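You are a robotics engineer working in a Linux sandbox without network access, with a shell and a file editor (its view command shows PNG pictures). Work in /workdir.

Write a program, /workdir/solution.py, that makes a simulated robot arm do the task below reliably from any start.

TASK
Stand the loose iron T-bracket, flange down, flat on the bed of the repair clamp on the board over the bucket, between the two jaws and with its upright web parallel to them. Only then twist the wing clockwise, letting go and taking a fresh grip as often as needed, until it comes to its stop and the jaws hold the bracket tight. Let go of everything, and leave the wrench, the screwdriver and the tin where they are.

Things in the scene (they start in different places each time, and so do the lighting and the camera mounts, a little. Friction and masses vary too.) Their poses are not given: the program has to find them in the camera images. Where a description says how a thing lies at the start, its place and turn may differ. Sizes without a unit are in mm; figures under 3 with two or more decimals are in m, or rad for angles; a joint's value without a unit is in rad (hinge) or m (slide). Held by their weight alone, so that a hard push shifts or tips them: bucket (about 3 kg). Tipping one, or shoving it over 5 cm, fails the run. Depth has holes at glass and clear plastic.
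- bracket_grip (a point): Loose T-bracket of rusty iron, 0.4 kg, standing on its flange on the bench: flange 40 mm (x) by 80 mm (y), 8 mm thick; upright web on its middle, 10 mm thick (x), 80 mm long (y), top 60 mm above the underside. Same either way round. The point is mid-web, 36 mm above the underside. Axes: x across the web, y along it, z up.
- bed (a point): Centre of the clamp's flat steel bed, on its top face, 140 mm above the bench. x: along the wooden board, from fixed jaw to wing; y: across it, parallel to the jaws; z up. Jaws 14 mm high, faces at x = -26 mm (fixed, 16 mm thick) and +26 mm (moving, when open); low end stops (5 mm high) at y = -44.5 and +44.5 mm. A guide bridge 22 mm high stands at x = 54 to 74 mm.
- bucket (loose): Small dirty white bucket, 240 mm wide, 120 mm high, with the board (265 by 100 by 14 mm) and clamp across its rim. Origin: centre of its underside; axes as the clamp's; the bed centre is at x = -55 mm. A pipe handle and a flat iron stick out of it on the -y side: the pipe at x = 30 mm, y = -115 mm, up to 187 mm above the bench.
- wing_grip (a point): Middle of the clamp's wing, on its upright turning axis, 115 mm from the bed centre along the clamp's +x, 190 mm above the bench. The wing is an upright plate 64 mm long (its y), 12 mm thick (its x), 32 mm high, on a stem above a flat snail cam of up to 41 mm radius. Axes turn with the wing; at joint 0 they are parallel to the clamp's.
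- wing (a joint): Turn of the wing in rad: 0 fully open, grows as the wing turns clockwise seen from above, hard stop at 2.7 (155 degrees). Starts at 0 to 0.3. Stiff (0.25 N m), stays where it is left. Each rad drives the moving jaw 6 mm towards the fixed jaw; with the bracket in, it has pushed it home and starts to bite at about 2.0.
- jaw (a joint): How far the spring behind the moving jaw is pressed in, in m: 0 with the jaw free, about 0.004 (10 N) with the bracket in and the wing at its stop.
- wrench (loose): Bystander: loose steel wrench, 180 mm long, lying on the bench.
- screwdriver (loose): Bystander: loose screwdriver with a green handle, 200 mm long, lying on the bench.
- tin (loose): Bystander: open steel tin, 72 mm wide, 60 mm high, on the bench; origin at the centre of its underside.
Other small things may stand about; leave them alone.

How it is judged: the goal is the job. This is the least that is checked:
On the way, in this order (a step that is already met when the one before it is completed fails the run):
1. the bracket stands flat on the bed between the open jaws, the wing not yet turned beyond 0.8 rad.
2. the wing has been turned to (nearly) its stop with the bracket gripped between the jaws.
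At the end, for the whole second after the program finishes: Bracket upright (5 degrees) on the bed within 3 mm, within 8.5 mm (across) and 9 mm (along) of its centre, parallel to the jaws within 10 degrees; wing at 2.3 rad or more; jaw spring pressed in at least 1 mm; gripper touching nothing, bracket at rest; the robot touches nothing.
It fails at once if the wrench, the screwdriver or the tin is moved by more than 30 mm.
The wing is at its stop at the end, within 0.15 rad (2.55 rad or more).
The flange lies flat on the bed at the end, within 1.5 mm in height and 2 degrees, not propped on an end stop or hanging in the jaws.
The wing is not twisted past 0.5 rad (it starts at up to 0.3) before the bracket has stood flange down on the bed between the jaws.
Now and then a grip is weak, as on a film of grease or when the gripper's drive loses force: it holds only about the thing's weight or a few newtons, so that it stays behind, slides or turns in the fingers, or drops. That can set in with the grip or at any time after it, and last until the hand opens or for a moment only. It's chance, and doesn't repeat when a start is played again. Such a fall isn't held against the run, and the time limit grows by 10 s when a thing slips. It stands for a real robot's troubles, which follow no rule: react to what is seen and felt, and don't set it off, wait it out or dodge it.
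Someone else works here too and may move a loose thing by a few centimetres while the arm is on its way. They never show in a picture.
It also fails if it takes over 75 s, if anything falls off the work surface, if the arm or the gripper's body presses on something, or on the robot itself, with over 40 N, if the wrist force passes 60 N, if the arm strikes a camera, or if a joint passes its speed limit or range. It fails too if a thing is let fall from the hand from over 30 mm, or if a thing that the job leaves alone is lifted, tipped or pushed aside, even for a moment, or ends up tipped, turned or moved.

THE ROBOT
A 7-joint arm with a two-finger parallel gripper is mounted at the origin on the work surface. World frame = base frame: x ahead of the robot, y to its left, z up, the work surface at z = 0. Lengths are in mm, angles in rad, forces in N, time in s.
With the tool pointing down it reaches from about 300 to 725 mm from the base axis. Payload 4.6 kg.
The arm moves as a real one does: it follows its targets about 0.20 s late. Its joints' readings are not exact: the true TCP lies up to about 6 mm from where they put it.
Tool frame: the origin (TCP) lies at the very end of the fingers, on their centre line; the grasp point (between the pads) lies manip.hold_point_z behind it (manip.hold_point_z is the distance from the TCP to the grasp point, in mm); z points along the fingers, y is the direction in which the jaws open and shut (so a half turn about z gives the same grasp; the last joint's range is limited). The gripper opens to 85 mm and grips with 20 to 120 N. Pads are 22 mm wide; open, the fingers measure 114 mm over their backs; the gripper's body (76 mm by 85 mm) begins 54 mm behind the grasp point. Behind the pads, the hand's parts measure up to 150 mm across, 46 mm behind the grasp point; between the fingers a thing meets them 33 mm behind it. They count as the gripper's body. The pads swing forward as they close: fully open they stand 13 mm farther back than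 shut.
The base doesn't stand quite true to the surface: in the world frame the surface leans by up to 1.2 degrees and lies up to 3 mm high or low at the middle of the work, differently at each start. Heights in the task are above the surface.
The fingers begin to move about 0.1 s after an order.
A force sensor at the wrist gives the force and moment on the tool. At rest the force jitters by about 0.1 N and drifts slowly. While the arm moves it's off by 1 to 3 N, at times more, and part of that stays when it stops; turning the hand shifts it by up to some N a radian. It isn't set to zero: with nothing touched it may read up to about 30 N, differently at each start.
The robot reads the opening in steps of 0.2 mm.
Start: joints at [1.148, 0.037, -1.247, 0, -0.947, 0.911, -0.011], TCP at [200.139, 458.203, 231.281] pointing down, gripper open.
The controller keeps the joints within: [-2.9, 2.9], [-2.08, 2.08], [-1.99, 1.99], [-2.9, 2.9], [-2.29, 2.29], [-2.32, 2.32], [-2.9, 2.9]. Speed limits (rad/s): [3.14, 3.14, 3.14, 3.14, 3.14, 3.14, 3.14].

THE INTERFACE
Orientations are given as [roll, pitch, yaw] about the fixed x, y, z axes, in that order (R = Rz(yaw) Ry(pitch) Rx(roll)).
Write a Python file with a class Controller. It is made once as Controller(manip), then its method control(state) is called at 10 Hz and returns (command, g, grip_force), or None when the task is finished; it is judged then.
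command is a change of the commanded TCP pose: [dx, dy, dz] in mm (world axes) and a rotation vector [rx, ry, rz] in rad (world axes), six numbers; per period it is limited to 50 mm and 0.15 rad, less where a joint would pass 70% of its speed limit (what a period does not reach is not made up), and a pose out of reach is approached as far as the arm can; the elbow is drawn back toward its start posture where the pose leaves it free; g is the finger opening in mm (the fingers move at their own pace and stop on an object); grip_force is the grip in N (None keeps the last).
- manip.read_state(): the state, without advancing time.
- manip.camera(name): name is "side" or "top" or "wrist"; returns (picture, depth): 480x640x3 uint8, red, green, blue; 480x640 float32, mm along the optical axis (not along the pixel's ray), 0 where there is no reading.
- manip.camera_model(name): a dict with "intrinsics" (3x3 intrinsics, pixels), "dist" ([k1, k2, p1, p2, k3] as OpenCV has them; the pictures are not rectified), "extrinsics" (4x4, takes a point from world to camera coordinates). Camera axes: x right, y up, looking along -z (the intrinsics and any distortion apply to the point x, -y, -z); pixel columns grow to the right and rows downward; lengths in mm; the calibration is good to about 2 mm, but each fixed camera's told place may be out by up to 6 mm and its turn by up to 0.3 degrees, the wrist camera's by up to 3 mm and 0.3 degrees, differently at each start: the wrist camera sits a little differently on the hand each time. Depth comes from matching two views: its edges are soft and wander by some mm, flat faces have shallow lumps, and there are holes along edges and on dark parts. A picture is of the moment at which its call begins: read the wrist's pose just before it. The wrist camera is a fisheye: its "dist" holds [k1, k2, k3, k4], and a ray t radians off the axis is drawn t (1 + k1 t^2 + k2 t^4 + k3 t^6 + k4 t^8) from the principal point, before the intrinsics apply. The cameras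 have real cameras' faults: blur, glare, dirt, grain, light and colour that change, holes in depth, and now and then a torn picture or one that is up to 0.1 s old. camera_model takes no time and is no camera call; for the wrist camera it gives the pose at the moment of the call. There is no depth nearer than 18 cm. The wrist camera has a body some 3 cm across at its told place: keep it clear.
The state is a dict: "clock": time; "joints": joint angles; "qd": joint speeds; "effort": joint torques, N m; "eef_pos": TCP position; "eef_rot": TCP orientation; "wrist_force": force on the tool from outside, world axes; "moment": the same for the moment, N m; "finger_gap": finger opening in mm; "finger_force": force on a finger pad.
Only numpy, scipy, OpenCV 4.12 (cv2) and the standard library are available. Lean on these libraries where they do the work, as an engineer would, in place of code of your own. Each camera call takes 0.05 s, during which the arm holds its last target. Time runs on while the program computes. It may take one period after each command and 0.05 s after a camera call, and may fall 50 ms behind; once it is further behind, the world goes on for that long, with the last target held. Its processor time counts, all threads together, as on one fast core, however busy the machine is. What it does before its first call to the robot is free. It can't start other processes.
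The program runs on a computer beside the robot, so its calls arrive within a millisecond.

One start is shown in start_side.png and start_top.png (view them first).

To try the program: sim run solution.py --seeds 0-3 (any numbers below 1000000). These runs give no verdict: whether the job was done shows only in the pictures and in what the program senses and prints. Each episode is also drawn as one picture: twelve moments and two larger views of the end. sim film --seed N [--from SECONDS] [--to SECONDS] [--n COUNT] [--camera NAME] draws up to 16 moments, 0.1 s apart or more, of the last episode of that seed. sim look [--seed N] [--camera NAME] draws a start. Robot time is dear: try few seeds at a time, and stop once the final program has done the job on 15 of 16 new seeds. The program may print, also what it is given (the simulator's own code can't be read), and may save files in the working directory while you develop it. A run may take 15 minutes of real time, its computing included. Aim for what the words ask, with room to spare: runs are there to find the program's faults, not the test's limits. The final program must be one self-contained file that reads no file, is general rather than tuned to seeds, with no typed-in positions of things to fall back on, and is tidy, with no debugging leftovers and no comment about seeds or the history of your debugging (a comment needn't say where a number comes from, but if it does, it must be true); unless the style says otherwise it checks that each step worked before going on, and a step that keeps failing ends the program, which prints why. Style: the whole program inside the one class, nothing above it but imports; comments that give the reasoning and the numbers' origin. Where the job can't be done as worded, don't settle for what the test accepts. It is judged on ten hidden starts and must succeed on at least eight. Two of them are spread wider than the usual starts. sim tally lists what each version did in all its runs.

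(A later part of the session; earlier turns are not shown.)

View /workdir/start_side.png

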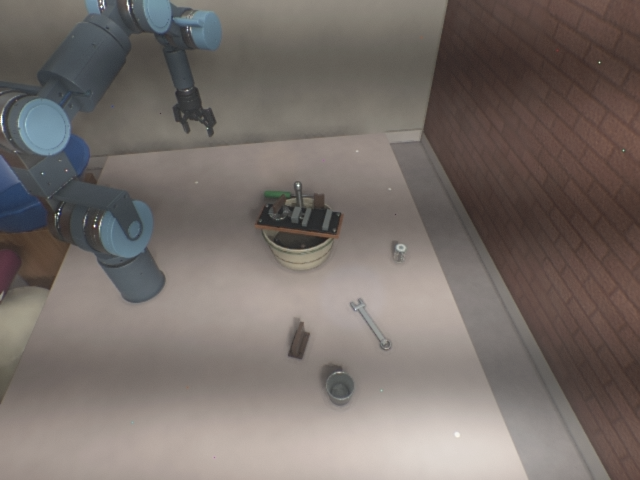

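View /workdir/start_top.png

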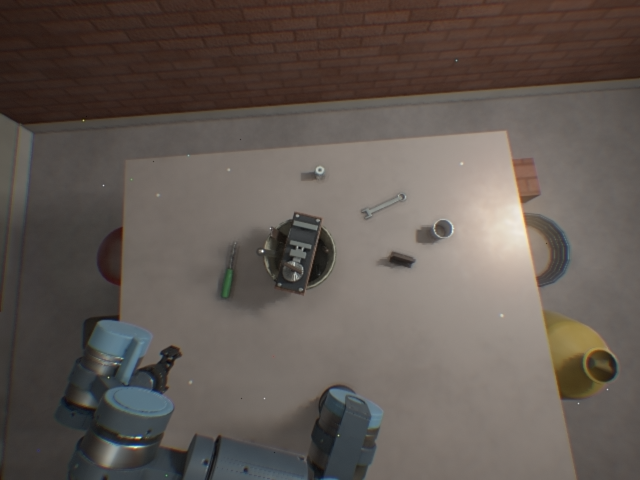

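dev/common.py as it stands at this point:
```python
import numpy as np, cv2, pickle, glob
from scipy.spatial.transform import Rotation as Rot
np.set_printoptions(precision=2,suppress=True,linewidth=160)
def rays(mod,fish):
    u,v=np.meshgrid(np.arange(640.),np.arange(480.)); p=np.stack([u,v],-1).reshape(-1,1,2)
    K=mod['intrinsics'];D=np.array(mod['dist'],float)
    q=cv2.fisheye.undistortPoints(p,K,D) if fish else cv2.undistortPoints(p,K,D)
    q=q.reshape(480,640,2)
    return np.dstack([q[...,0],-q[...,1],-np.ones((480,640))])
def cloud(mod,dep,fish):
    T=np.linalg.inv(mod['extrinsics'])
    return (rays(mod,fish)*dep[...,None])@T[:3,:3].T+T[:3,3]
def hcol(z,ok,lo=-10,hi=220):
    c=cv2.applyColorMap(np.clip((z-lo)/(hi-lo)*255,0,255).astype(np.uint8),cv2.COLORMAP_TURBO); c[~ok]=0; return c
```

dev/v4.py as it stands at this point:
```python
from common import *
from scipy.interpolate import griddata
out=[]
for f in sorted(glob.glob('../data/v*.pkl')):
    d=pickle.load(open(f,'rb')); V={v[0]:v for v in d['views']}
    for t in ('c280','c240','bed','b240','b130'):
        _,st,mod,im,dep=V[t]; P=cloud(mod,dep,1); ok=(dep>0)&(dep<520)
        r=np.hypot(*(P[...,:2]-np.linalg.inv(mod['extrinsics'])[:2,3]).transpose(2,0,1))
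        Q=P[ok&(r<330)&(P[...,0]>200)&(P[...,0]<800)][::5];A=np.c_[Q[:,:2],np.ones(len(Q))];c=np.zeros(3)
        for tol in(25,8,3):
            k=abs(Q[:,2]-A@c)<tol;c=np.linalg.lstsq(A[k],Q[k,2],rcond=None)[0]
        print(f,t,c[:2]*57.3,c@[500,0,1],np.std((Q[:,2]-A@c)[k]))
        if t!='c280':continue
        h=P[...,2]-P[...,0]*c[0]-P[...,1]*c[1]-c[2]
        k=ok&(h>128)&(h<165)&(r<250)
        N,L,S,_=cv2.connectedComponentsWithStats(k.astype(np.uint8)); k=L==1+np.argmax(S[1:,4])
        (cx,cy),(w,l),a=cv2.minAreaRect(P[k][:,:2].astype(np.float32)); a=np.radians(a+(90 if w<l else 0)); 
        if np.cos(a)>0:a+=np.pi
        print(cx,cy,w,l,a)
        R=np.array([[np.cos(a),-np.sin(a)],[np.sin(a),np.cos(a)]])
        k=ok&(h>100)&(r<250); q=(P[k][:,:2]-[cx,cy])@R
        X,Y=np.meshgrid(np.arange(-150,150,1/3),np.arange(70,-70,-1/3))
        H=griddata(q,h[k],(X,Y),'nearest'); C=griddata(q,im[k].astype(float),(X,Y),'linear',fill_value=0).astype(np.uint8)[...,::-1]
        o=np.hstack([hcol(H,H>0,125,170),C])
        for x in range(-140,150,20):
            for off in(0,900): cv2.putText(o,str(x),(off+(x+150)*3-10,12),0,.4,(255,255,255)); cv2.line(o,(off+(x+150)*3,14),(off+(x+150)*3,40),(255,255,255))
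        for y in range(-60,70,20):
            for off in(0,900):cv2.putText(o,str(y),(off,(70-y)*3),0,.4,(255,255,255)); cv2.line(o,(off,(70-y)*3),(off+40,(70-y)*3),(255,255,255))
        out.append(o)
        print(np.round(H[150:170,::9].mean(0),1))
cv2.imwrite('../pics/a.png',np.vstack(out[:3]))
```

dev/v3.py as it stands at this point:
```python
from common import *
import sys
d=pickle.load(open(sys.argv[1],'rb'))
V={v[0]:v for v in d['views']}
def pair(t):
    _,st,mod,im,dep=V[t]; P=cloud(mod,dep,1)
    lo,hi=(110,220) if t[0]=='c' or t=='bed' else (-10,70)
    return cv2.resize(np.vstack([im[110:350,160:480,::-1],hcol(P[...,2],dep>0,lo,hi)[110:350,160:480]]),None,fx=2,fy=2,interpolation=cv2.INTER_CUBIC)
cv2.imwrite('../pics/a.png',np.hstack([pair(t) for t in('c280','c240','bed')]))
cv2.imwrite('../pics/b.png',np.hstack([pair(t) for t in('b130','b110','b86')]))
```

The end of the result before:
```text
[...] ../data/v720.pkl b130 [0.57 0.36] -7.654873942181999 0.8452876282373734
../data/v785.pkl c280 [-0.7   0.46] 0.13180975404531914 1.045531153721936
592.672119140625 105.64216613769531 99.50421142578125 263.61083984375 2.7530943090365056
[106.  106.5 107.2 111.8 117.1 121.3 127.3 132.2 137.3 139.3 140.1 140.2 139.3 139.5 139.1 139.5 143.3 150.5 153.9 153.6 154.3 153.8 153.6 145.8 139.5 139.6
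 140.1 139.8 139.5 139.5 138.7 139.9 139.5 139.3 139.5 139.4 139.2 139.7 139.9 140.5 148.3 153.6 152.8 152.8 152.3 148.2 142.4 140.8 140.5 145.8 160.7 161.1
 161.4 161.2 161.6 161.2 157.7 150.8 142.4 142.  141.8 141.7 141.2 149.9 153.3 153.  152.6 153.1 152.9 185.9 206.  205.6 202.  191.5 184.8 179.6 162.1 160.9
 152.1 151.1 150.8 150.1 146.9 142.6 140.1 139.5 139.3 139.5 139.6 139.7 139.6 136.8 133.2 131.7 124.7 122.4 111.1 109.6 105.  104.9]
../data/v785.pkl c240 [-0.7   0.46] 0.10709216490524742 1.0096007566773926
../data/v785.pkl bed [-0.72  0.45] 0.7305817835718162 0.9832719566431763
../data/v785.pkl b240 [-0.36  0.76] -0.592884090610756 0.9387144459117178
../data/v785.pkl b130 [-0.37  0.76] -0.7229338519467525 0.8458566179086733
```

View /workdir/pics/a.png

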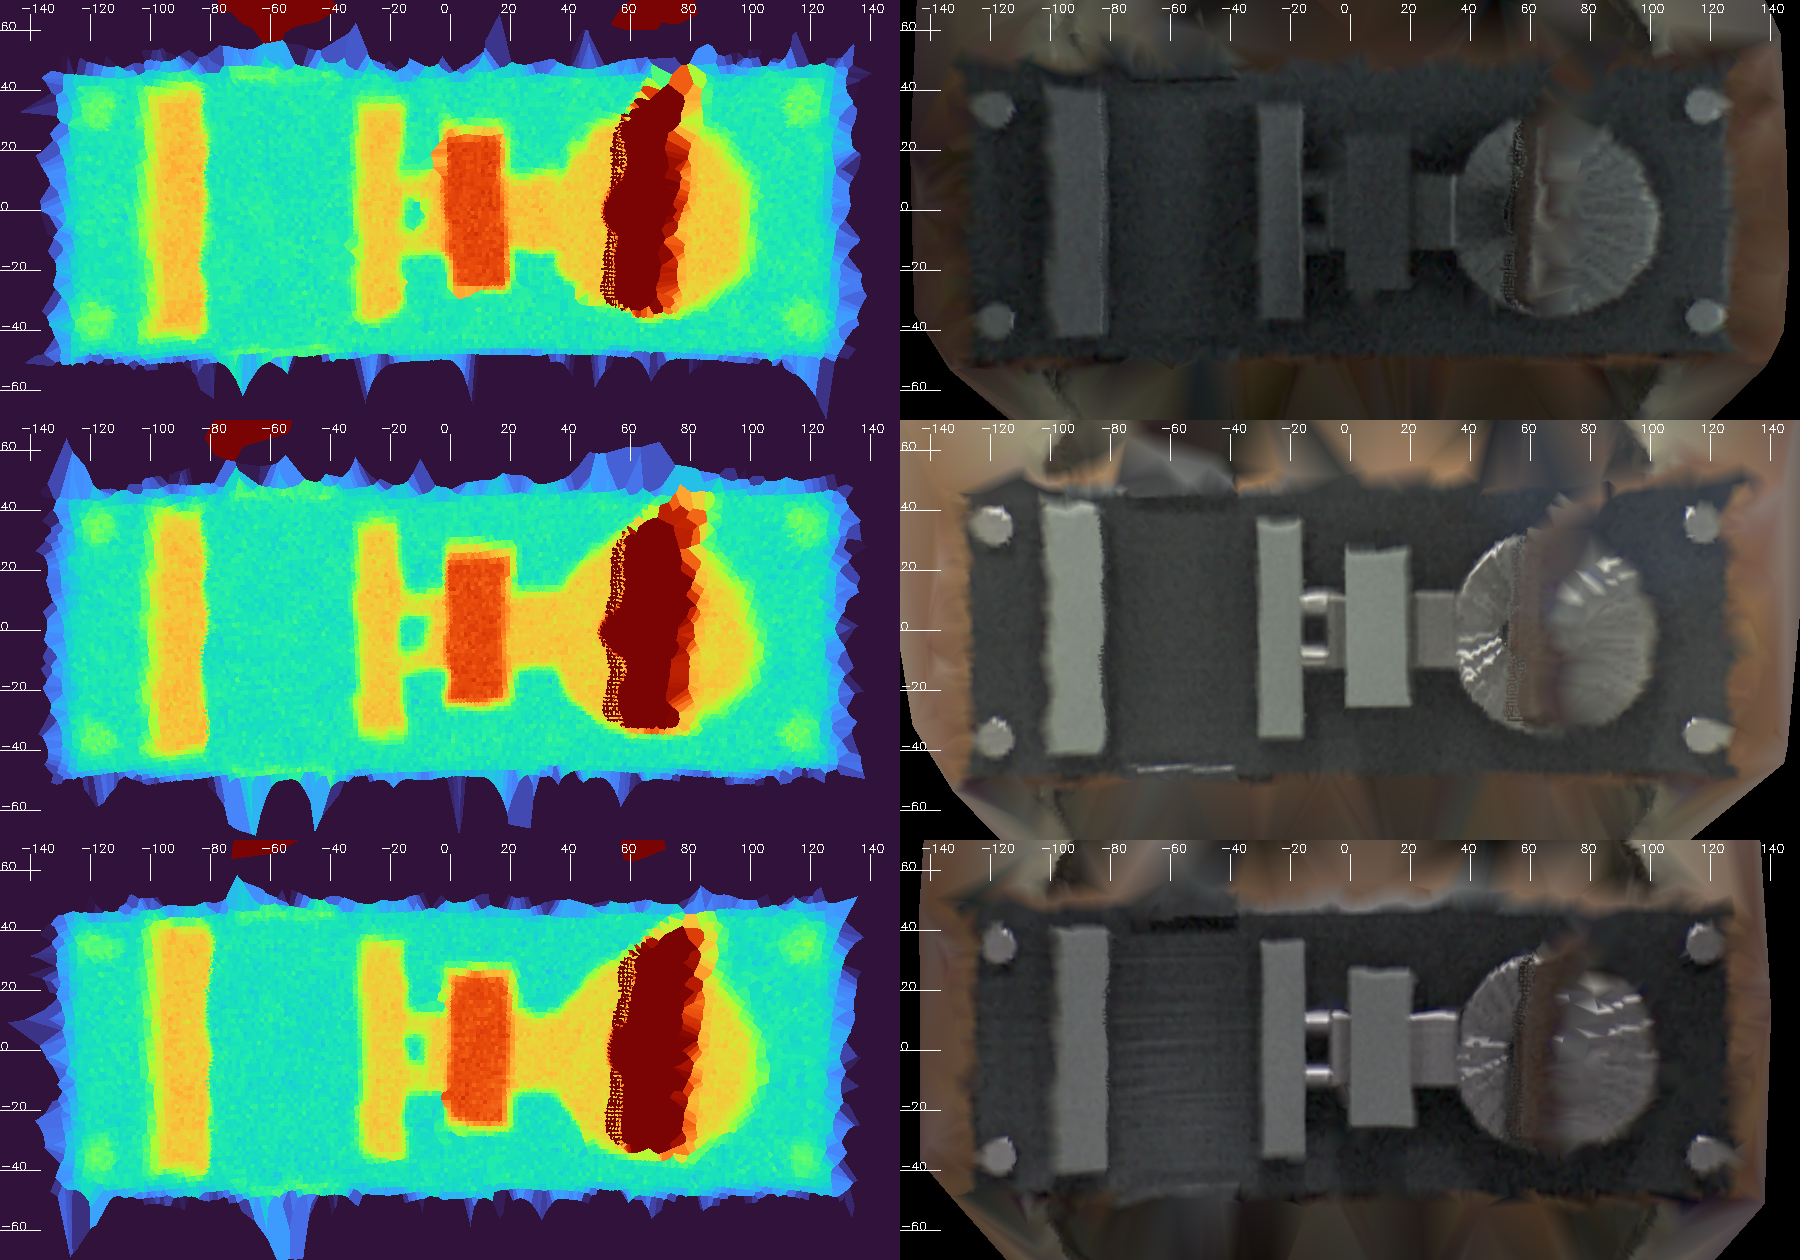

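```bash
cd /workdir; cat > solution.py <<'E'
import cv2
import numpy as np
from scipy.optimize import least_squares
from scipy.spatial.transform import Rotation


class Controller:
    class Failed(Exception):
        """A step that cannot be completed; the message says why."""

    BRACKET = np.array([[-20, 20, -40, 40, 0, 8], [-5, 5, -40, 40, 0, 60]], float)
    CLAMP = np.array([[-77.5, 187.5, -50, 50, -20, -6],
                      [-71, 181, -46, 46, -20, 0],
                      [-42, -26, -41, 41, -6, 14],
                      [54, 74, -26, 26, -6, 22],
                      [-18, 18, 44.5, 49, -6, 5],
                      [-18, 18, -49, -44.5, -6, 5]], float)
    BED_HEIGHT = 140.0
    BOARD_X = 55.0
    WING_X = 115.0
    WING_STOP = 2.7
    WRIST_RANGE = 2.75
    GRIP_HEIGHT = 20.0
    LOOK_HEIGHT = 140.0
    DT = 0.1

    def __init__(self, manip):
        self.manip = manip
        self.rays = {}
        self.mount = np.eye(4)
        self.bed = None
        self.opening, self.force = 85.0, 40.0
        self.job = self.run()

    def control(self, state):
        self.state = state
        try:
            return next(self.job), self.opening, self.force
        except StopIteration:
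            return None

    def say(self, text):
        print(f"{self.state['clock']:5.1f} s  {text}")

    # ------------------------------------------------------------ geometry

    @staticmethod
    def frame(position=(0, 0, 0), rotvec=(0, 0, 0)):
        T = np.eye(4)
        T[:3, :3] = Rotation.from_rotvec(rotvec).as_matrix()
        T[:3, 3] = position
        return T

    @staticmethod
    def apply(T, points):
        return np.asarray(points, float) @ T[:3, :3].T + T[:3, 3]

    @staticmethod
    def local(T, points):
        return (np.asarray(points, float) - T[:3, 3]) @ T[:3, :3]

    @staticmethod
    def wrap(angle, low, period=np.pi):
        return (angle - low) % period + low

    @staticmethod
    def heading(vector):
        return np.arctan2(vector[1], vector[0])

    @staticmethod
    def lean(normal):
        axis = np.cross([0, 0, 1], normal)
        return axis / np.sinc(np.arctan2(np.linalg.norm(axis), normal[2]) / np.pi)

    @staticmethod
    def distance(boxes, points):
        centre = (boxes[:, ::2] + boxes[:, 1::2]) / 2
        half = (boxes[:, 1::2] - boxes[:, ::2]) / 2
        x, y, z = (np.abs(points[:, i] - centre[:, i, None]) - half[:, i, None] for i in range(3))
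        outside = np.sqrt(np.maximum(x, 0) ** 2 + np.maximum(y, 0) ** 2 + np.maximum(z, 0) ** 2)
        return (outside + np.minimum(np.maximum(np.maximum(x, y), z), 0)).min(axis=0)

    def fit(self, boxes, points, pose, free, scale=1.0, limit=2500):
        points = points[::len(points) // limit + 1]

        def moved(values):
            q = np.zeros(6)
            q[free] = values
            return self.frame(q[:3], q[3:] / 50) @ pose if False else pose @ self.frame(q[:3], q[3:] / 50)

        result = least_squares(lambda v: self.distance(boxes, self.local(moved(v), points)),
                               np.zeros(len(free)), loss="soft_l1" if scale > 1 else "cauchy", f_scale=scale,
                               ftol=1e-4, max_nfev=25)
        return moved(result.x), np.mean(np.abs(result.fun) < 2.5)

    def long_axis(self, points):
        axis = np.linalg.eigh(np.cov(points[:, :2].T))[1][:, 1]
        return self.heading(axis)

    # ---------------------------------------------------------- perception

    def tool_pose(self, state):
        T = self.frame(state["eef_pos"])
        T[:3, :3] = Rotation.from_euler("xyz", state["eef_rot"]).as_matrix()
        return T

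    def scan(self, name="wrist"):
        tool = self.tool_pose(self.manip.read_state())
        model = self.manip.camera_model(name)
        _, depth = self.manip.camera(name)
        if name not in self.rays:
            pixels = np.mgrid[:480, :640][::-1].reshape(2, -1).T[:, None].astype(float)
            undistort = cv2.fisheye.undistortPoints if name == "wrist" else cv2.undistortPoints
            xy = undistort(np.ascontiguousarray(pixels), np.array(model["intrinsics"]), np.array(model["dist"], float)).reshape(480, 640, 2)
            self.rays[name] = np.dstack([xy[..., 0], -xy[..., 1], -np.ones((480, 640))])
        rays = self.rays[name]
        camera = np.linalg.inv(model["extrinsics"])
        good = depth > 0
        if name == "wrist":
            camera = tool @ self.mount @ np.linalg.inv(tool) @ camera
            good &= (depth > 175) & (np.hypot(rays[..., 0], rays[..., 1]) < 1.5)
        points = self.apply(camera, rays[good] * depth[good][:, None])
        reach = np.hypot(points[:, 0], points[:, 1])
        points = points[(reach > 200) & (reach < 900) & (points[:, 0] > 100) & (np.abs(points[:, 2] - 100) < 150)]
        sample = points[::11]
        if name == "wrist":
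            sample = sample[np.linalg.norm(sample[:, :2] - camera[:2, 3], axis=1) < 330]
        design = np.c_[sample[:, :2], np.ones(len(sample))]
        plane = np.zeros(3)
        for band in (30, 10, 4 if name == "wrist" else 8):
            near = np.abs(sample[:, 2] - design @ plane) < band
            if near.sum() < 300:
                return None, None
            plane = np.linalg.lstsq(design[near], sample[near, 2], rcond=None)[0]
        normal = np.array([-plane[0], -plane[1], 1])
        bench = self.frame((0, 0, plane[2]), self.lean(normal / np.linalg.norm(normal)))
        return bench, self.local(bench, points)

    @staticmethod
    def cells(points, size):
        """Row and column of each point on a grid over the bench, and the grid's shape."""
        n = int(2000 / size)
        index = np.clip(((points[:, :2] + 1000) / size).astype(int), 0, n - 1)
        return (index[:, 0], index[:, 1]), (n, n)

    def find_board(self, points):
        cell = 5.0
        index, shape = self.cells(points, cell)
        level = np.zeros(shape, np.float32)
        level[index] = -1
        high = (points[:, 2] > 126) & (points[:, 2] < 215)
        if high.sum() < 300:
            return None
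        level[index[0][high], index[1][high]] = 1
        rough = cv2.blur(np.float32(level > 0), (31, 31))
        row, col = np.clip(np.unravel_index(rough.argmax(), shape), 60, shape[0] - 61)
        window = level[row - 60:row + 61, col - 60:col + 61]
        x, y = np.mgrid[-34:35, -34:35] * cell
        best = (-np.inf,)
        for yaw in np.radians(np.arange(0, 180, 4)):
            out = np.maximum(np.abs(x * np.cos(yaw) + y * np.sin(yaw)) - 132.5,
                             np.abs(y * np.cos(yaw) - x * np.sin(yaw)) - 50)
            kernel = np.float32(np.clip(-out / 3, -1, 1) * (out < 20))
            _, score, _, at = cv2.minMaxLoc(cv2.matchTemplate(window, kernel, cv2.TM_CCORR))
            best = max(best, (score, yaw, at))
        score, yaw, at = best
        if score < 500:
            return None
        centre = (np.array([row + at[1], col + at[0]]) - 26 + 0.5) * cell - 1000
        return self.frame((*centre, self.BED_HEIGHT), (0, 0, yaw))

    def find_clamp(self, bench, points):
        board = self.find_board(points)
        if board is None:
            return None
        fits = []
        for turn in (0, np.pi):
            bed = board @ self.frame(rotvec=(0, 0, turn)) @ self.frame((-self.BOARD_X, 0, 0))
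            if self.bed is not None and (bench @ bed)[:3, 0] @ self.bed[:3, 0] < 0:
                continue
            for scale in (3.0, 1.0):
                x, y, z = self.local(bed, points).T
                keep = (np.abs(x - self.BOARD_X) < 145) & (np.abs(y) < 58) & (z > -10) & (z < 28)
                movable = ((x > -21) & (x < 50)) | ((x > 78) & (x < 162))
                keep &= ~(movable & (z > 3))
                if keep.sum() < 1000:
                    return None
                bed, share = self.fit(self.CLAMP, points[keep], bed, [0, 1, 2, 5], scale, 2500 if scale > 1 else 6000)
            x, y, z = self.local(bed, points).T
            bridge = z[(np.abs(x - 64) < 7) & (np.abs(y) < 22)]
            if len(bridge) > 30 and abs(np.median(bridge) - 22) < 3 and share > 0.85:
                fits.append((share, bed))
        self.dbg=[f[0] for f in fits]
        return bench @ max(fits, key=lambda f: f[0])[1] if fits else None

    def find_wing(self, points):
        """points: in the bed's frame"""
        top = points[(np.hypot(points[:, 0] - self.WING_X, points[:, 1]) < 40) & (np.abs(points[:, 2] - 66) < 4)]
        if len(top) < 100:
            return None
        self.dbg2=(len(top),top.mean(0))
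        return self.wrap(np.pi / 2 - self.long_axis(top), (self.WING_STOP - np.pi) / 2)

    def blobs(self, points, cell):
        index, shape = self.cells(points, cell)
        mask = np.zeros(shape, np.uint8)
        mask[index] = 1
        count, labels = cv2.connectedComponents(cv2.morphologyEx(mask, cv2.MORPH_CLOSE, np.ones((2, 2), np.uint8), anchor=(0,0)) | mask)
        label = labels[index]
        return [points[label == i] for i in np.flatnonzero(np.bincount(label, minlength=1) >= 40)]

    def off_bucket(self, bench, points):
        x, y, z = self.local(np.linalg.inv(bench) @ self.bed, points).T
        x = x - self.BOARD_X
        return (np.hypot(x, y) > 130) & ((np.abs(x) > 145) | (np.abs(y) > 62)) & (points[:, 2] < 100)

    def bracket_places(self):
        places = []
        for name in ("top", "side"):
            bench, points = self.scan(name)
            if bench is None:
                continue
            for blob in self.blobs(points[(points[:, 2] > 12) & self.off_bucket(bench, points)], 6.0):
                height = np.percentile(blob[:, 2], 95)
                width, length = np.sqrt(12 * np.linalg.eigvalsh(np.cov(blob[:, :2].T)))
                if 25 < height < 90 and length < 200:
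                    misfit = abs(height - 50) / 10 + abs(width - 30) / 12 + abs(length - 90) / 20
                    pose = bench @ self.frame((*blob[:, :2].mean(axis=0), 0), (0, 0, self.long_axis(blob) - np.pi / 2))
                    places.append((misfit, pose))
        places.sort(key=lambda p: p[0])
        distinct = []
        for _, pose in places:
            if all(np.linalg.norm(pose[:3, 3] - other[:3, 3]) > 60 for other in distinct):
                distinct.append(pose)
        return distinct

    def fit_bracket(self, blob, free):
        top = blob[blob[:, 2] > np.percentile(blob[:, 2], 97) - 8]
        if len(top) < 30:
            return None
        base = np.median(top[:, 2]) - 60
        pose = self.frame((*top[:, :2].mean(axis=0), base if 2 in free else 0), (0, 0, self.long_axis(top) - np.pi / 2))
        pose, _ = self.fit(self.BRACKET, blob, pose, free, 3.0)
        pose, share = self.fit(self.BRACKET, blob, pose, free)
        q = self.local(pose, blob)
        web = q[(np.abs(q[:, 0]) < 7) & (np.abs(q[:, 2] - 60) < 4)]
        self.dbg3=(share,len(web),np.ptp(web[:,1]) if len(web) else 0)
        if share < 0.7 or len(web) < 30 or not 65 < np.ptp(web[:, 1]) < 92:
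            return None
        return pose

    def find_bracket(self, bench, points):
        for blob in self.blobs(points[(points[:, 2] > 5) & self.off_bucket(bench, points)], 3.0):
            length = max(cv2.minAreaRect(np.float32(blob[:, :2]))[1])
            if len(blob) > 200 and 65 < length < 130 and 52 < np.percentile(blob[:, 2], 97) < 68:
                pose = self.fit_bracket(blob, [0, 1, 5])
                if pose is not None:
                    return bench @ pose
        return None

    def find_bracket_on_clamp(self, points):
        """points: in the bed's frame"""
        x, y, z = points.T
        points = points[(x > -90) & (x < 75) & (np.abs(y) < 70) & (z > 4) & (z < 100)]
        sliding = np.array([[24, 54, -37, 37, 0, 15]], float)
        points = points[self.distance(np.vstack([self.CLAMP, sliding]), points) > 3]
        blobs = self.blobs(points, 3.0)
        if not blobs:
            return None
        return self.fit_bracket(max(blobs, key=len), [0, 1, 2, 3, 4, 5])

    # -------------------------------------------------------------- motion

    def orientation(self, yaw, tilt):
        return Rotation.from_rotvec(tilt) * Rotation.from_euler("xz", [np.pi, yaw])

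    def step(self, position, yaw=None, tilt=None):
        yaw = self.yaw if yaw is None else yaw
        tilt = self.tilt if tilt is None else tilt
        turn = self.orientation(yaw, tilt) * self.orientation(self.yaw, self.tilt).inv()
        command = np.r_[position - self.position, turn.as_rotvec()]
        self.position, self.yaw, self.tilt = position, yaw, tilt
        return command

    def wait(self, seconds):
        for _ in range(round(seconds / self.DT)):
            yield np.zeros(6)

    def sync(self):
        tool = self.tool_pose(self.state)
        self.position = tool[:3, 3]
        self.tilt = self.lean(-tool[:3, 2])
        yaw = self.heading(Rotation.from_rotvec(-self.tilt).apply(tool[:3, 0]))
        joints = self.state["joints"]
        self.yaw = self.wrap(yaw, joints[0] - joints[6] - np.pi, 2 * np.pi)

    def glide(self, position, yaw=None, tilt=None, speed=400.0, stop=None):
        start = np.r_[self.position, self.yaw, self.tilt]
        goal = np.r_[position, self.yaw if yaw is None else yaw, self.tilt if tilt is None else tilt]
        way = goal - start
        length, turn = np.linalg.norm(way[:3]), abs(way[3]) + np.linalg.norm(way[4:])
        seconds = max(np.pi / 2 * length / speed, np.pi / 2 * turn / 1.45, np.sqrt(length / 250), 0.2)
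        count = int(np.ceil(seconds / self.DT))
        for i in range(1, count + 1):
            q = start + way * (1 - np.cos(np.pi * i / count)) / 2
            yield self.step(q[:3], q[3], q[4:])
            if stop and stop():
                return False
        return True

    def settle(self):
        yield from self.wait(0.3)
        for _ in range(6):
            if np.abs(self.state["qd"]).max() < 0.02:
                break
            yield from self.wait(0.1)

    def move(self, position, yaw=None, tilt=None, speed=400.0, stop=None):
        for _ in range(3):
            if not (yield from self.glide(position, yaw, tilt, speed, stop)):
                return False
            yaw, tilt = self.yaw, self.tilt
            yield from self.settle()
            tool = self.tool_pose(self.state)
            turn = Rotation.from_matrix(tool[:3, :3]) * self.orientation(yaw, tilt).inv()
            if np.linalg.norm(tool[:3, 3] - position) < 2 and turn.magnitude() < 0.01:
                return True
            self.sync()
        raise self.Failed(f"the arm cannot reach {np.round(position)}")

    def hand_yaw(self, position, direction, low):
        return self.wrap(self.heading(direction), self.heading(position) + low)

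    def travel(self, position, yaw, tilt, stop=None):
        clear = self.apply(self.bed, (self.WING_X, 0, 110))[2]
        if np.linalg.norm(position[:2] - self.position[:2]) > 110 or abs(yaw - self.yaw) > 0.8:
            if self.position[2] < clear - 10:
                if not (yield from self.glide(np.r_[self.position[:2], clear], stop=stop)):
                    return False
            if position[2] < clear - 10:
                if not (yield from self.glide(np.r_[position[:2], clear], yaw, tilt, stop=stop)):
                    return False
        return (yield from self.move(position, yaw, tilt, stop=stop))

    def lower(self, goal, speed, threshold):
        """Returns the way left when something was felt, None if nothing was."""
        rest = self.state["wrist_force"].copy()
        way = goal - self.position
        direction = way / np.linalg.norm(way)
        count = int(np.ceil(np.linalg.norm(way) / speed / self.DT))
        for i in range(count + 3):
            yield self.step(self.position + way / count * (i < count))
            if (rest - self.state["wrist_force"]) @ direction > threshold:
                here = self.state["eef_pos"]
                yield self.step(self.position - direction * ((self.position - here) @ direction))
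                return (goal - here) @ direction
        return None

    def fingers(self, opening, force=None):
        self.opening, self.force = opening, force or self.force
        yield from self.wait(0.3)
        for _ in range(15):
            gap = self.state["finger_gap"]
            yield from self.wait(0.1)
            if abs(self.state["finger_gap"] - gap) < 0.3:
                break

    # ------------------------------------------------------------- the job

    def look_at_clamp(self):
        for _ in range(4):
            bench, points = self.scan()
            bed = None if bench is None else self.find_clamp(bench, points)
            if bed is not None:
                self.bed = bed
                return self.local(np.linalg.inv(bench) @ bed, points)
            yield from self.wait(0.1)
        raise self.Failed("the wrist camera does not find the clamp")

    def clamp_yaw(self):
        return self.hand_yaw(self.bed[:3, 3], self.bed[:3, 1], self.WRIST_RANGE - np.pi)

    def survey(self):
        for name in ("top", "side", "top"):
            bench, points = self.scan(name)
            board = None if bench is None else self.find_board(points)
            if board is not None:
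                break
        else:
            raise self.Failed("the fixed cameras do not find the board")
        board = bench @ board
        self.bed = board @ self.frame((-self.BOARD_X, 0, 0))
        places = self.bracket_places()
        yaw, tilt = self.clamp_yaw(), self.lean(board[:3, 2])
        above = self.apply(board, (0, 0, self.LOOK_HEIGHT + 10))
        self.bed = None
        yaws = [max(yaw - np.pi, self.heading(above) - self.WRIST_RANGE), yaw]
        if yaws[1] - yaws[0] < 2.2:
            yaws = [self.heading(above) + a for a in (-1.5, 1.5)]
        views = []
        for yaw in yaws + yaws[:1]:
            yield from self.move(above, yaw, tilt)
            yield from self.look_at_clamp()
            views.append((self.tool_pose(self.state), self.bed))
            if len(views) > 1 and self.calibrate(*views[-2:]):
                return places
        raise self.Failed("two views of the clamp keep disagreeing")

    def calibrate(self, *views):
        marks = np.array([[-70, 0, 0], [180, 0, 0], [55, 80, 0], [55, -80, 0]])

        def mount(q):
            return self.frame((q[0], q[1], 0), (q[2] / 100, q[3] / 100, 0))

        def corrected(q, tool, bed):
            return tool @ mount(q) @ np.linalg.inv(tool) @ bed

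        def mismatch(q):
            first, second = (self.apply(corrected(q, *view), marks) for view in views)
            return (first - second).ravel()

        result = least_squares(mismatch, np.zeros(4))
        self.say(f"mount {result.x.round(2)} {np.abs(result.fun).max():.2f}")
        if np.hypot(*result.x[:2]) > 6 or np.abs(result.fun).max() > 3:
            return False
        self.mount = mount(result.x)
        self.bed = corrected(result.x, *views[-1])
        return True

    def inspect(self):
        yaw = self.yaw if self.near_clamp() else self.clamp_yaw()
        for _ in range(3):
            above = self.apply(self.bed, (self.BOARD_X, 0, self.LOOK_HEIGHT)) - 50 * np.array([np.cos(yaw), np.sin(yaw), 0])
            yield from self.travel(above, yaw, self.lean(self.bed[:3, 2]))
            points = yield from self.look_at_clamp()
            wing = self.find_wing(points)
            if wing is not None:
                bracket = self.find_bracket_on_clamp(points)
                self.say(f"wing {wing:.3f} {self.dbg2} bracket " + ("none" if bracket is None else f"{bracket[:3,3].round(1)} {np.degrees(Rotation.from_matrix(bracket[:3,:3]).as_euler('xyz')).round(1)} {self.dbg3}"))
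                return wing, bracket
        raise self.Failed("the wing cannot be seen")

    def near_clamp(self):
        return np.linalg.norm(self.local(self.bed, self.position)[:2] - (self.BOARD_X, 0)) < 140

    def grip_yaw(self, bracket):
        azimuth = self.heading(bracket[:3, 3])
        first = self.hand_yaw(bracket[:3, 3], bracket[:3, 1], -self.WRIST_RANGE)
        options = [yaw for yaw in (first, first + np.pi) if yaw < azimuth + self.WRIST_RANGE]
        return min(options, key=lambda yaw: abs(yaw - self.yaw) + abs(yaw - self.clamp_yaw()))

    def locate_bracket(self, places):
        for guess in places[:3]:
            yaw = self.grip_yaw(guess)
            above = self.apply(guess, (0, 0, 125)) - 30 * np.array([np.cos(yaw), np.sin(yaw), 0])
            yield from self.travel(above, yaw, self.lean(guess[:3, 2]))
            for _ in range(2):
                bench, points = self.scan()
                bracket = None if bench is None else self.find_bracket(bench, points)
                if bracket is not None:
                    return bracket
        return None

    def pick(self, bracket, on_clamp):
        self.opening = 50.0
        for _ in range(3):
            yaw, tilt = self.grip_yaw(bracket), self.lean(bracket[:3, 2])
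            yield from self.travel(self.apply(bracket, (0, 0, 102)), yaw, tilt)
            if on_clamp:
                break
            bench, points = self.scan()
            seen = None if bench is None else self.find_bracket(bench, points)
            if seen is None:
                return False
            shift = np.linalg.norm(seen[:3, 3] - bracket[:3, 3])
            self.say(f"bracket {self.local(bracket, seen[:3,3]).round(2)} {self.dbg3}")
            bracket = seen
            if shift < 5:
                break
        yaw, tilt = self.grip_yaw(bracket), self.lean(bracket[:3, 2])
        yield from self.glide(self.apply(bracket, (0, 0, 68)), yaw, tilt)
        if (yield from self.lower(self.apply(bracket, (0, 0, self.GRIP_HEIGHT)), 45.0, 10.0)) is not None:
            self.say("the fingers met something on the way down")
            yield from self.glide(self.apply(bracket, (0, 0, 102)))
            return False
        yield from self.fingers(0.0, 40.0)
        self.manip.camera("wrist")
        if not self.holding():
            yield from self.fingers(50.0)
            yield from self.glide(self.apply(bracket, (0, 0, 102)))
            return False
        yield from self.move(self.apply(bracket, (0, 0, self.GRIP_HEIGHT + 25)))
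        self.manip.camera("wrist")
        return True

    def holding(self):
        return 7 < self.state["finger_gap"] < 14

    def place(self, wing):
        def lost():
            return not self.holding()

        yaw = self.clamp_yaw()
        if not (yield from self.travel(self.apply(self.bed, (0, 0, 112)), yaw, self.lean(self.bed[:3, 2]), stop=lost)):
            return False
        before = self.bed
        yield from self.look_at_clamp()
        self.say(f"bed {self.local(before, self.bed[:3,3]).round(2)}")
        x = -3 * wing
        yield from self.move(self.apply(self.bed, (x, 0, self.GRIP_HEIGHT + 22)), self.clamp_yaw(), self.lean(self.bed[:3, 2]))
        self.manip.camera("wrist")
        left = yield from self.lower(self.apply(self.bed, (x, 0, self.GRIP_HEIGHT - 6)), 12.0, 5.0)
        self.say(f"contact {left}")
        yield from self.wait(0.2)
        yield from self.fingers(45.0)
        yield from self.glide(self.position + 75 * self.bed[:3, 2])
        self.opening = 85.0
        return True

    def twist(self, wing):
        self.opening = 45.0
        grip = self.apply(self.bed, (self.WING_X, 0, 40))
        up = self.bed[:3, 2]
        plate = Rotation.from_rotvec(-wing * up).apply(self.bed[:3, 1])
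        yaw = self.hand_yaw(grip, plate, self.WRIST_RANGE - np.pi)
        yield from self.move(grip + 45 * up, yaw, self.lean(up))
        if (yield from self.lower(grip, 45.0, 10.0)) is not None:
            self.say("the fingers met something on the way down")
            yield from self.glide(grip + 50 * up)
            return
        rest = self.state["moment"] @ up
        yield from self.fingers(0.0, 60.0)
        end = max(yaw - (self.WING_STOP + 0.12 - wing), self.heading(grip) - self.WRIST_RANGE)
        speed = 0.0
        while self.yaw > end:
            left = self.WING_STOP - wing - (yaw - self.yaw)
            speed = min(speed + 0.15, 0.7, max(0.12, 1.5 * (left - 0.05)))
            yield self.step(self.position, self.yaw - speed * self.DT)
            if self.state["moment"] @ up - rest > 0.75:
                break
        self.say(f"turned to {wing + yaw - self.yaw:.3f}")
        yield self.step(self.position, self.yaw + 0.03)
        yield from self.fingers(45.0)
        yield from self.glide(grip + 50 * up)
        self.opening = 85.0

    def run(self):
        self.sync()
        try:
            places = yield from self.survey()
            wing = 0.15
            bracket = yield from self.locate_bracket(places)
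            if bracket is None:
                raise self.Failed("no bracket")
            if not (yield from self.pick(bracket, False)):
                raise self.Failed("pick")
            if not (yield from self.place(wing)):
                raise self.Failed("place")
            wing, bracket = yield from self.inspect()
            yield from self.twist(wing)
            wing, bracket = yield from self.inspect()
        except self.Failed as failure:
            self.say(f"giving up: {failure}")
E
cat > dev/wrap.py <<'E'
import pickle, numpy as np, time
ns={}; exec(open('/workdir/solution.py').read(),ns); Base=ns['Controller']
np.set_printoptions(precision=2,suppress=True,linewidth=160)
class Spy:
    def __init__(s,m): s.m=m; s.views=[]; s.hold_point_z=m.hold_point_z
    def read_state(s): return s.m.read_state()
    def camera_model(s,n): return s.m.camera_model(n)
    def camera(s,n):
        st=s.m.read_state(); mod=s.m.camera_model(n); r=s.m.camera(n); s.views.append((n,st,mod)+tuple(r)); return r
class Controller(Base):
    def __init__(s,m):
        s.spy=Spy(m); s.log=[]; super().__init__(s.spy)
    def dump(s):
        name='/workdir/data/r%d.pkl'%abs(s.log[0]['wrist_force'][0]*100)
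        pickle.dump(dict(log=s.log,views=s.spy.views,bed=s.bed,mount=s.mount),open(name,'wb')); print(name)
    def control(s,st):
        s.log.append(dict(st,cmd=getattr(s,'position',np.zeros(3)),cyaw=getattr(s,'yaw',0),g=s.opening))
        try: r=super().control(st)
        except Exception:
            s.dump(); raise
        if r is None: s.dump()
        return r
E
cat > dev/t1.py <<'E'
from common import *
import sys,time; sys.path.insert(0,'..')
from solution import Controller
class Fake:
    def read_state(s): return s.v[1]
    def camera_model(s,n): return s.v[2]
    def camera(s,n): return s.v[3],s.v[4]
def draw(im,mod,T,boxes,S=4):
    K=mod['intrinsics'];E=mod['extrinsics']
    for b in boxes:
        c=np.array([[b[0],b[2]],[b[1],b[2]],[b[1],b[3]],[b[0],b[3]],[b[0],b[2]]])
        c=np.vstack([np.linspace(c[i],c[i+1],8) for i in range(4)])
        p=Controller.apply(E@T,np.c_[c,np.full(len(c),b[5])])*[1,-1,-1]
        uv=cv2.fisheye.distortPoints((p[:,:2]/p[:,2:])[:,None].copy(),K,np.array(mod['dist']))[:,0]
        cv2.polylines(im,[np.int32(((uv+.5)*S-.5)*16)],False,(0,255,0),1,cv2.LINE_AA,4)
if __name__=='__main__':
  tiles=[]
  for f in sorted(glob.glob('../data/v*.pkl')):
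    d=pickle.load(open(f,'rb')); V={v[0]:v for v in d['views']}; m=Fake(); c=Controller(m)
    m.v=V['top']; t=time.process_time(); b,p=c.scan('top'); B=c.find_board(p); print(f,(b@B)[:3,3],c.heading(B[:3,0]),time.process_time()-t)
    for tag in('c280','c240','c240b','bed'):
        m.v=V[tag]; t=time.process_time(); b,p=c.scan(); bed=c.find_clamp(b,p); c.bed=bed
        w=c.find_wing(c.local(np.linalg.inv(b)@bed,p))
        print(' ',tag,bed[:3,3],np.degrees(c.heading(bed[:3,0])).round(2),c.dbg,w,c.dbg2,round(time.process_time()-t,2))
        if tag=='c280':
            im=cv2.resize(m.v[3][...,::-1],None,fx=4,fy=4,interpolation=cv2.INTER_CUBIC); draw(im,m.v[2],bed,c.CLAMP); row=[im[620:1020,860:1700]]
    for tag in('b240','b130','b110'):
        m.v=V[tag]; t=time.process_time(); b,p=c.scan(); T=c.find_bracket(b,p)
        print(' ',tag,None if T is None else (T[:3,3],np.degrees(c.heading(T[:3,0])).round(2)),c.dbg3,round(time.process_time()-t,2))
        if tag!='b240':
            im=cv2.resize(m.v[3][...,::-1],None,fx=4,fy=4,interpolation=cv2.INTER_CUBIC); draw(im,m.v[2],T,c.BRACKET); o=620 if tag=='b130' else 800; row.append(im[o:o+400,1080:1480])
    tiles.append(np.hstack(row))
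  cv2.imwrite('../pics/a.png',np.vstack(tiles))
E
cd dev; OMP_NUM_THREADS=1 python3 t1.py
```

View /workdir/pics/a.png

```text
../data/v237.pkl [565.09 207.12 138.62] 0.34906585039886584 0.181272404
  c280 [621.82 217.58 131.64] -159.5 [np.float64(0.9582567603045419)] 0.08596834269462361 (401, array([114.45,  -0.96,  65.49])) 0.2
  c240 [621.55 217.52 131.75] -159.69 [np.float64(0.9557759867741269)] 0.11548291900517893 (287, array([114.99,  11.  ,  65.37])) 0.1
  c240b [621.67 218.06 131.73] -159.35 [np.float64(0.9593411175979983)] 0.09084936538771382 (296, array([115.34,  12.71,  65.53])) 0.11
  bed [621.72 217.43 132.15] -159.32 [np.float64(0.9631985461154021)] 0.06221571485067723 (380, array([113.23,  -4.21,  65.04])) 0.11
  b240 (array([ 471.58, -330.92,   -5.1 ]), np.float64(46.84)) (np.float64(0.9138349514563107), 181, np.float64(75.7195450775925)) 0.04
  b130 (array([ 470.77, -329.67,   -4.55]), np.float64(47.1)) (np.float64(0.9527252502780867), 502, np.float64(76.19690104674228)) 0.04
  b110 (array([ 471.02, -330.01,   -4.26]), np.float64(46.76)) (np.float64(0.9635443037974684), 562, np.float64(81.45234420492474)) 0.04
../data/v58.pkl [451.75 170.45 138.44] 2.792526803190927 0.12181360200000002
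  c280 [499.24 144.63 135.07] 161.22 [np.float64(0.9595092024539877)] 0.07342366507918285 (419, array([114.05,  -2.2 ,  65.14])) 0.18
  c240 [499.04 145.16 135.12] 161.15 [np.float64(0.9615016280406052)] 0.11665504554472106 (284, array([114.62,  15.4 ,  65.29])) 0.13
  c240b [499.14 145.27 135.13] 161.17 [np.float64(0.9590242043072231)] 0.10527500419639124 (297, array([114.47,  15.86,  65.16])) 0.14
  bed [498.88 145.05 135.21] 161.14 [np.float64(0.9598067208433999)] 0.058491542326343016 (374, array([112.91,  -2.78,  64.95])) 0.13
  b240 (array([ 448.27, -154.99,   -9.35]), np.float64(-37.78)) (np.float64(0.9140708915145005), 159, np.float64(73.73174606641689)) 0.05
  b130 (array([ 464.95, -163.72,   -9.22]), np.float64(-37.63)) (np.float64(0.9508379888268157), 445, np.float64(77.69622024740003)) 0.04
  b110 (array([ 464.27, -164.56,   -9.02]), np.float64(-38.21)) (np.float64(0.9338049519959576), 506, np.float64(79.65885443391338)) 0.04
../data/v720.pkl [559.68  37.16 137.25] 0.06981317007977318 0.14236601300000018
  c280 [606.72  42.86 134.18] -176.26 [np.float64(0.9615183246073299)] 0.07168574267595051 (433, array([113.71,  -0.81,  65.02])) 0.2
  c240 [606.74  42.79 134.14] -176.38 [np.float64(0.9590597453476983)] 0.1962443697691305 (243, array([114.36,  15.72,  65.04])) 0.13
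  c240b [606.7   42.74 134.03] -176.32 [np.float64(0.9602742488404921)] 0.1872227340938486 (249, array([114.38,  15.32,  64.96])) 0.12
  bed [606.62  42.81 134.62] -176.26 [np.float64(0.9618406285072951)] 0.09525834576306669 (369, array([112.16,  -2.85,  64.68])) 0.14
  b240 (array([ 417.41, -195.13,   -9.69]), np.float64(-10.27)) (np.float64(0.8942731277533039), 198, np.float64(73.6498986467831)) 0.04
  b130 (array([ 417.79, -194.02,   -9.7 ]), np.float64(-10.78)) (np.float64(0.9235390496996176), 539, np.float64(76.93355830386719)) 0.04
  b110 (array([ 417.39, -194.04,   -9.58]), np.float64(-9.81)) (np.float64(0.9449173760640961), 555, np.float64(78.17789699671991)) 0.05
../data/v785.pkl [597.64 110.69 149.61] 2.722713633111154 0.1544450679999998
  c280 [643.96  85.43 138.74] 158.06 [np.float64(0.9617740749816222)] 0.14207462500018986 (452, array([113.6 ,  -0.66,  65.11])) 0.22
  c240 [644.22  84.87 138.63] 157.82 [np.float64(0.9618939822674967)] 0.3131806462128002 (121, array([115.83,  21.85,  64.47])) 0.13
  c240b [643.96  84.76 138.62] 157.64 [np.float64(0.9597581711694692)] 0.422345552880518 (117, array([115.82,  22.34,  64.66])) 0.13
  bed [644.39  85.25 139.23] 157.85 [np.float64(0.9640960271935415)] 0.13283912090787298 (403, array([112.19,  -3.31,  64.95])) 0.11
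  b240 (array([ 486.39, -113.01,   -1.99]), np.float64(23.14)) (np.float64(0.8853711790393013), 153, np.float64(73.83670476345642)) 0.02
  b130 (array([ 486.4 , -114.38,   -2.17]), np.float64(22.69)) (np.float64(0.9419666845781838), 479, np.float64(77.90196087157105)) 0.03
  b110 (array([ 486.52, -115.26,   -2.14]), np.float64(23.06)) (np.float64(0.9471565173628586), 504, np.float64(79.57172444457164)) 0.03
```

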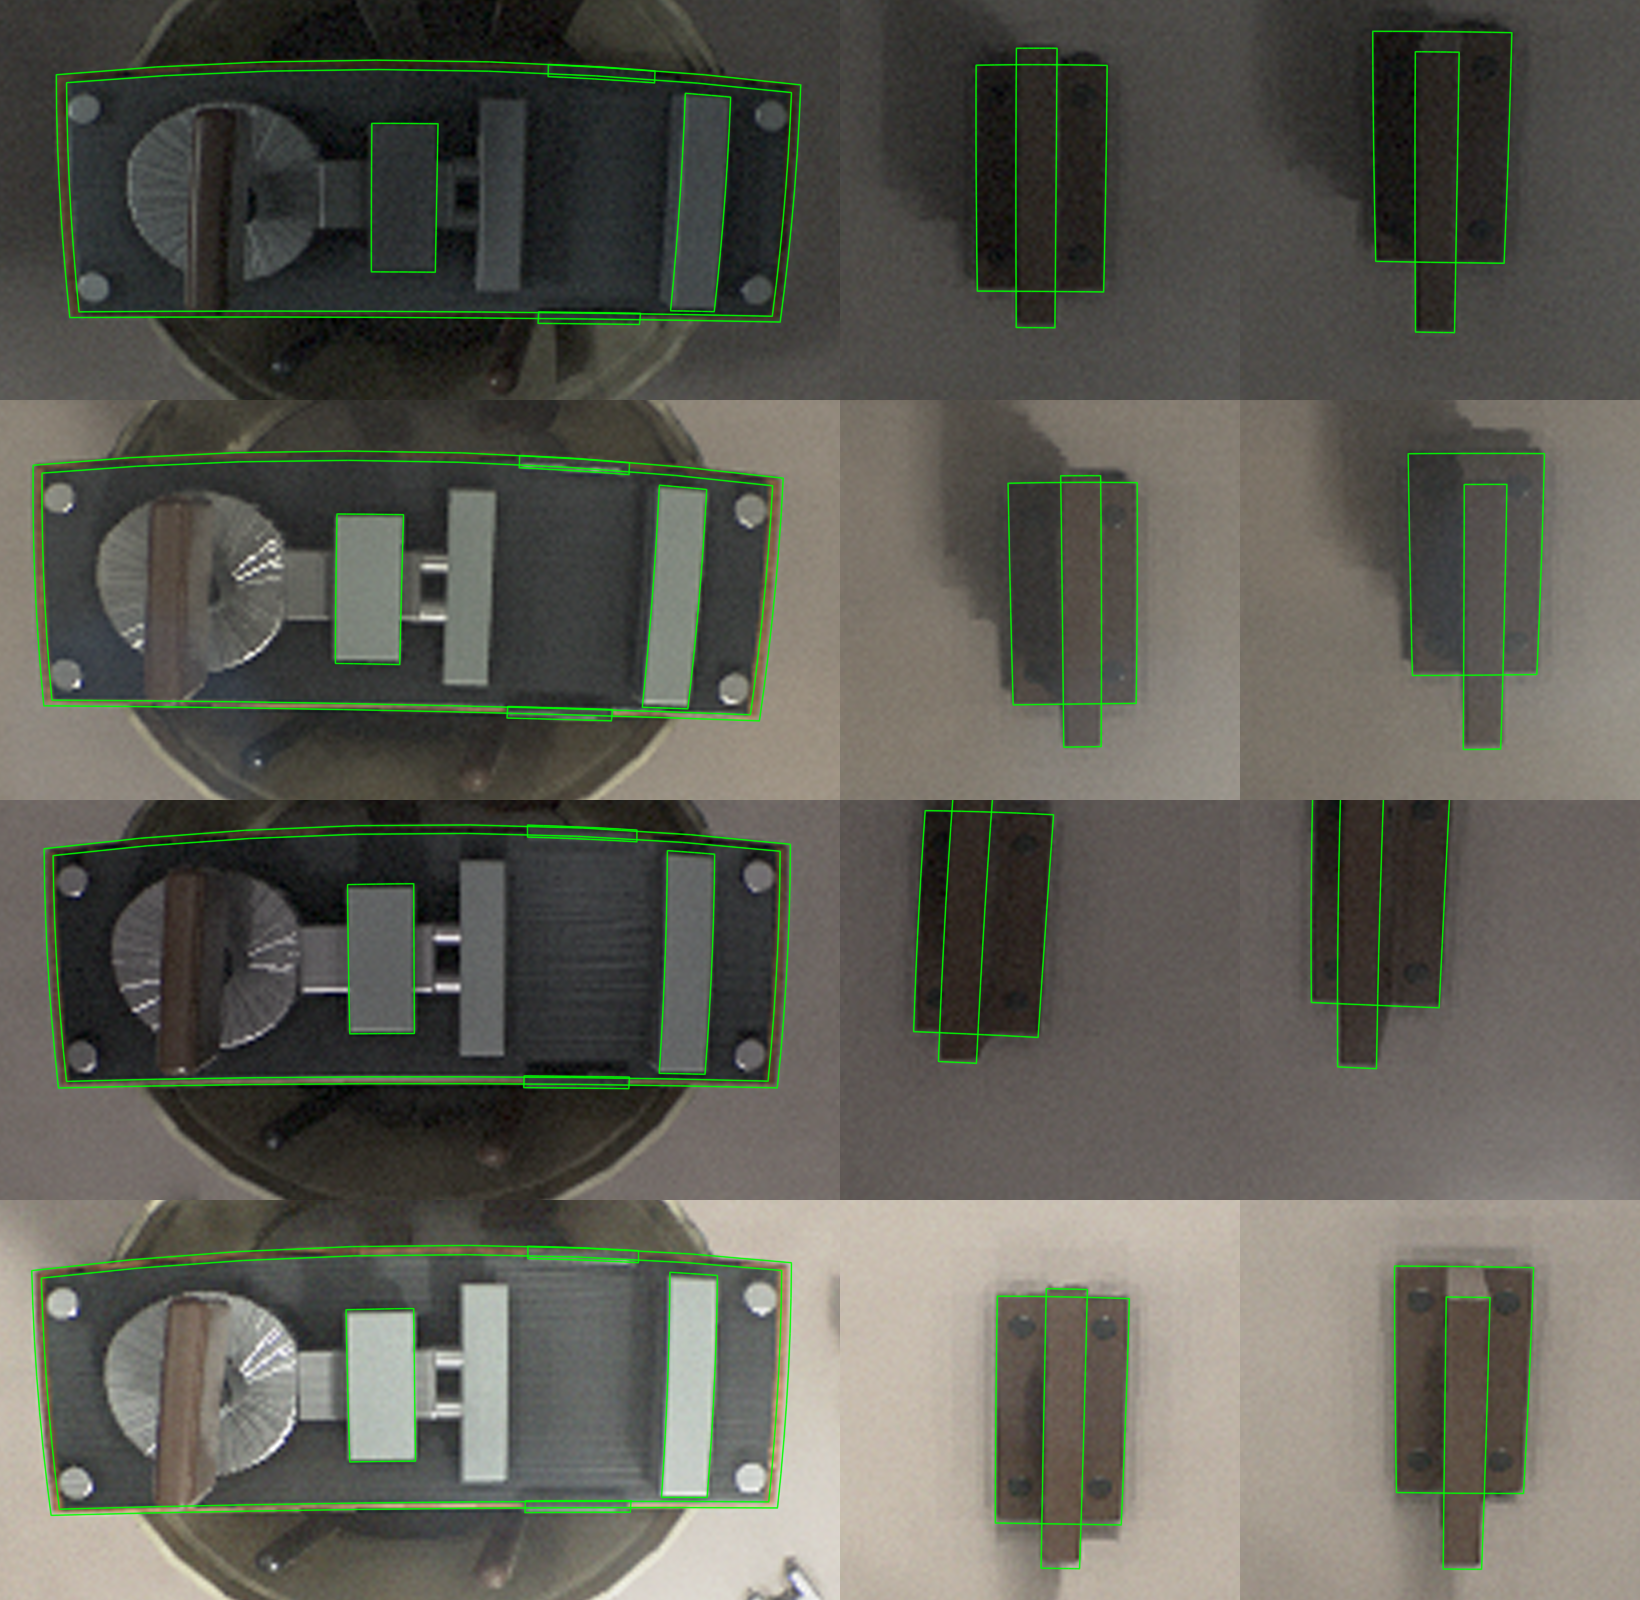

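```bash
cd /workdir; sim run dev/wrap.py --seeds 0-1
```

```text
seed 0: ran (12.57 s, 0.12 s of it while the program computed)
  peaks (forces smoothed over 0.04 s; joint_speed as a share of its limit): {'wrist_N': 0.91, 'joint_speed': 0.56}
  printed:
      8.0 s  mount [ 2.69 -0.86 -0.35  0.19] 0.70
     11.2 s  giving up: pick
    /workdir/data/r785.pkl
seed 1: ran (38.22 s, 0.27 s of it while the program computed)
  peaks (forces smoothed over 0.04 s; joint_speed as a share of its limit): {'wrist_N': 19.54, 'joint_speed': 0.44}
  printed:
      7.2 s  mount [ 2.72  2.01 -0.05  0.25] 0.42
     12.2 s  bracket [-0.02  0.83  0.21] (np.float64(0.946987951807229), 573, np.float64(78.95213821581395))
     19.7 s  bed [ 0.36 -0.11  0.4 ]
     23.0 s  contact 6.33122831265974
     25.3 s  wing 0.092 (444, array([114.05,  -0.06,  65.45])) bracket [-0.9  0.3 -0. ] [-0.1  0.   0.7] (np.float64(0.9665343165059558), 530, np.float64(78.12075169292427))
     34.7 s  turned to 2.827
     36.8 s  wing 2.689 (470, array([113.69,   1.17,  65.56])) bracket [-4.5  0.3  0.1] [ 0.  -2.  -0.3] (np.float64(0.8087790110998991), 510, np.float64(77.55580760599236))
    /workdir/data/r237.pkl
seed 0 drawn, picture: /workdir/pics/film_12_0.png
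seed 1 drawn, picture: /workdir/pics/film_12_1.png
2 run
```

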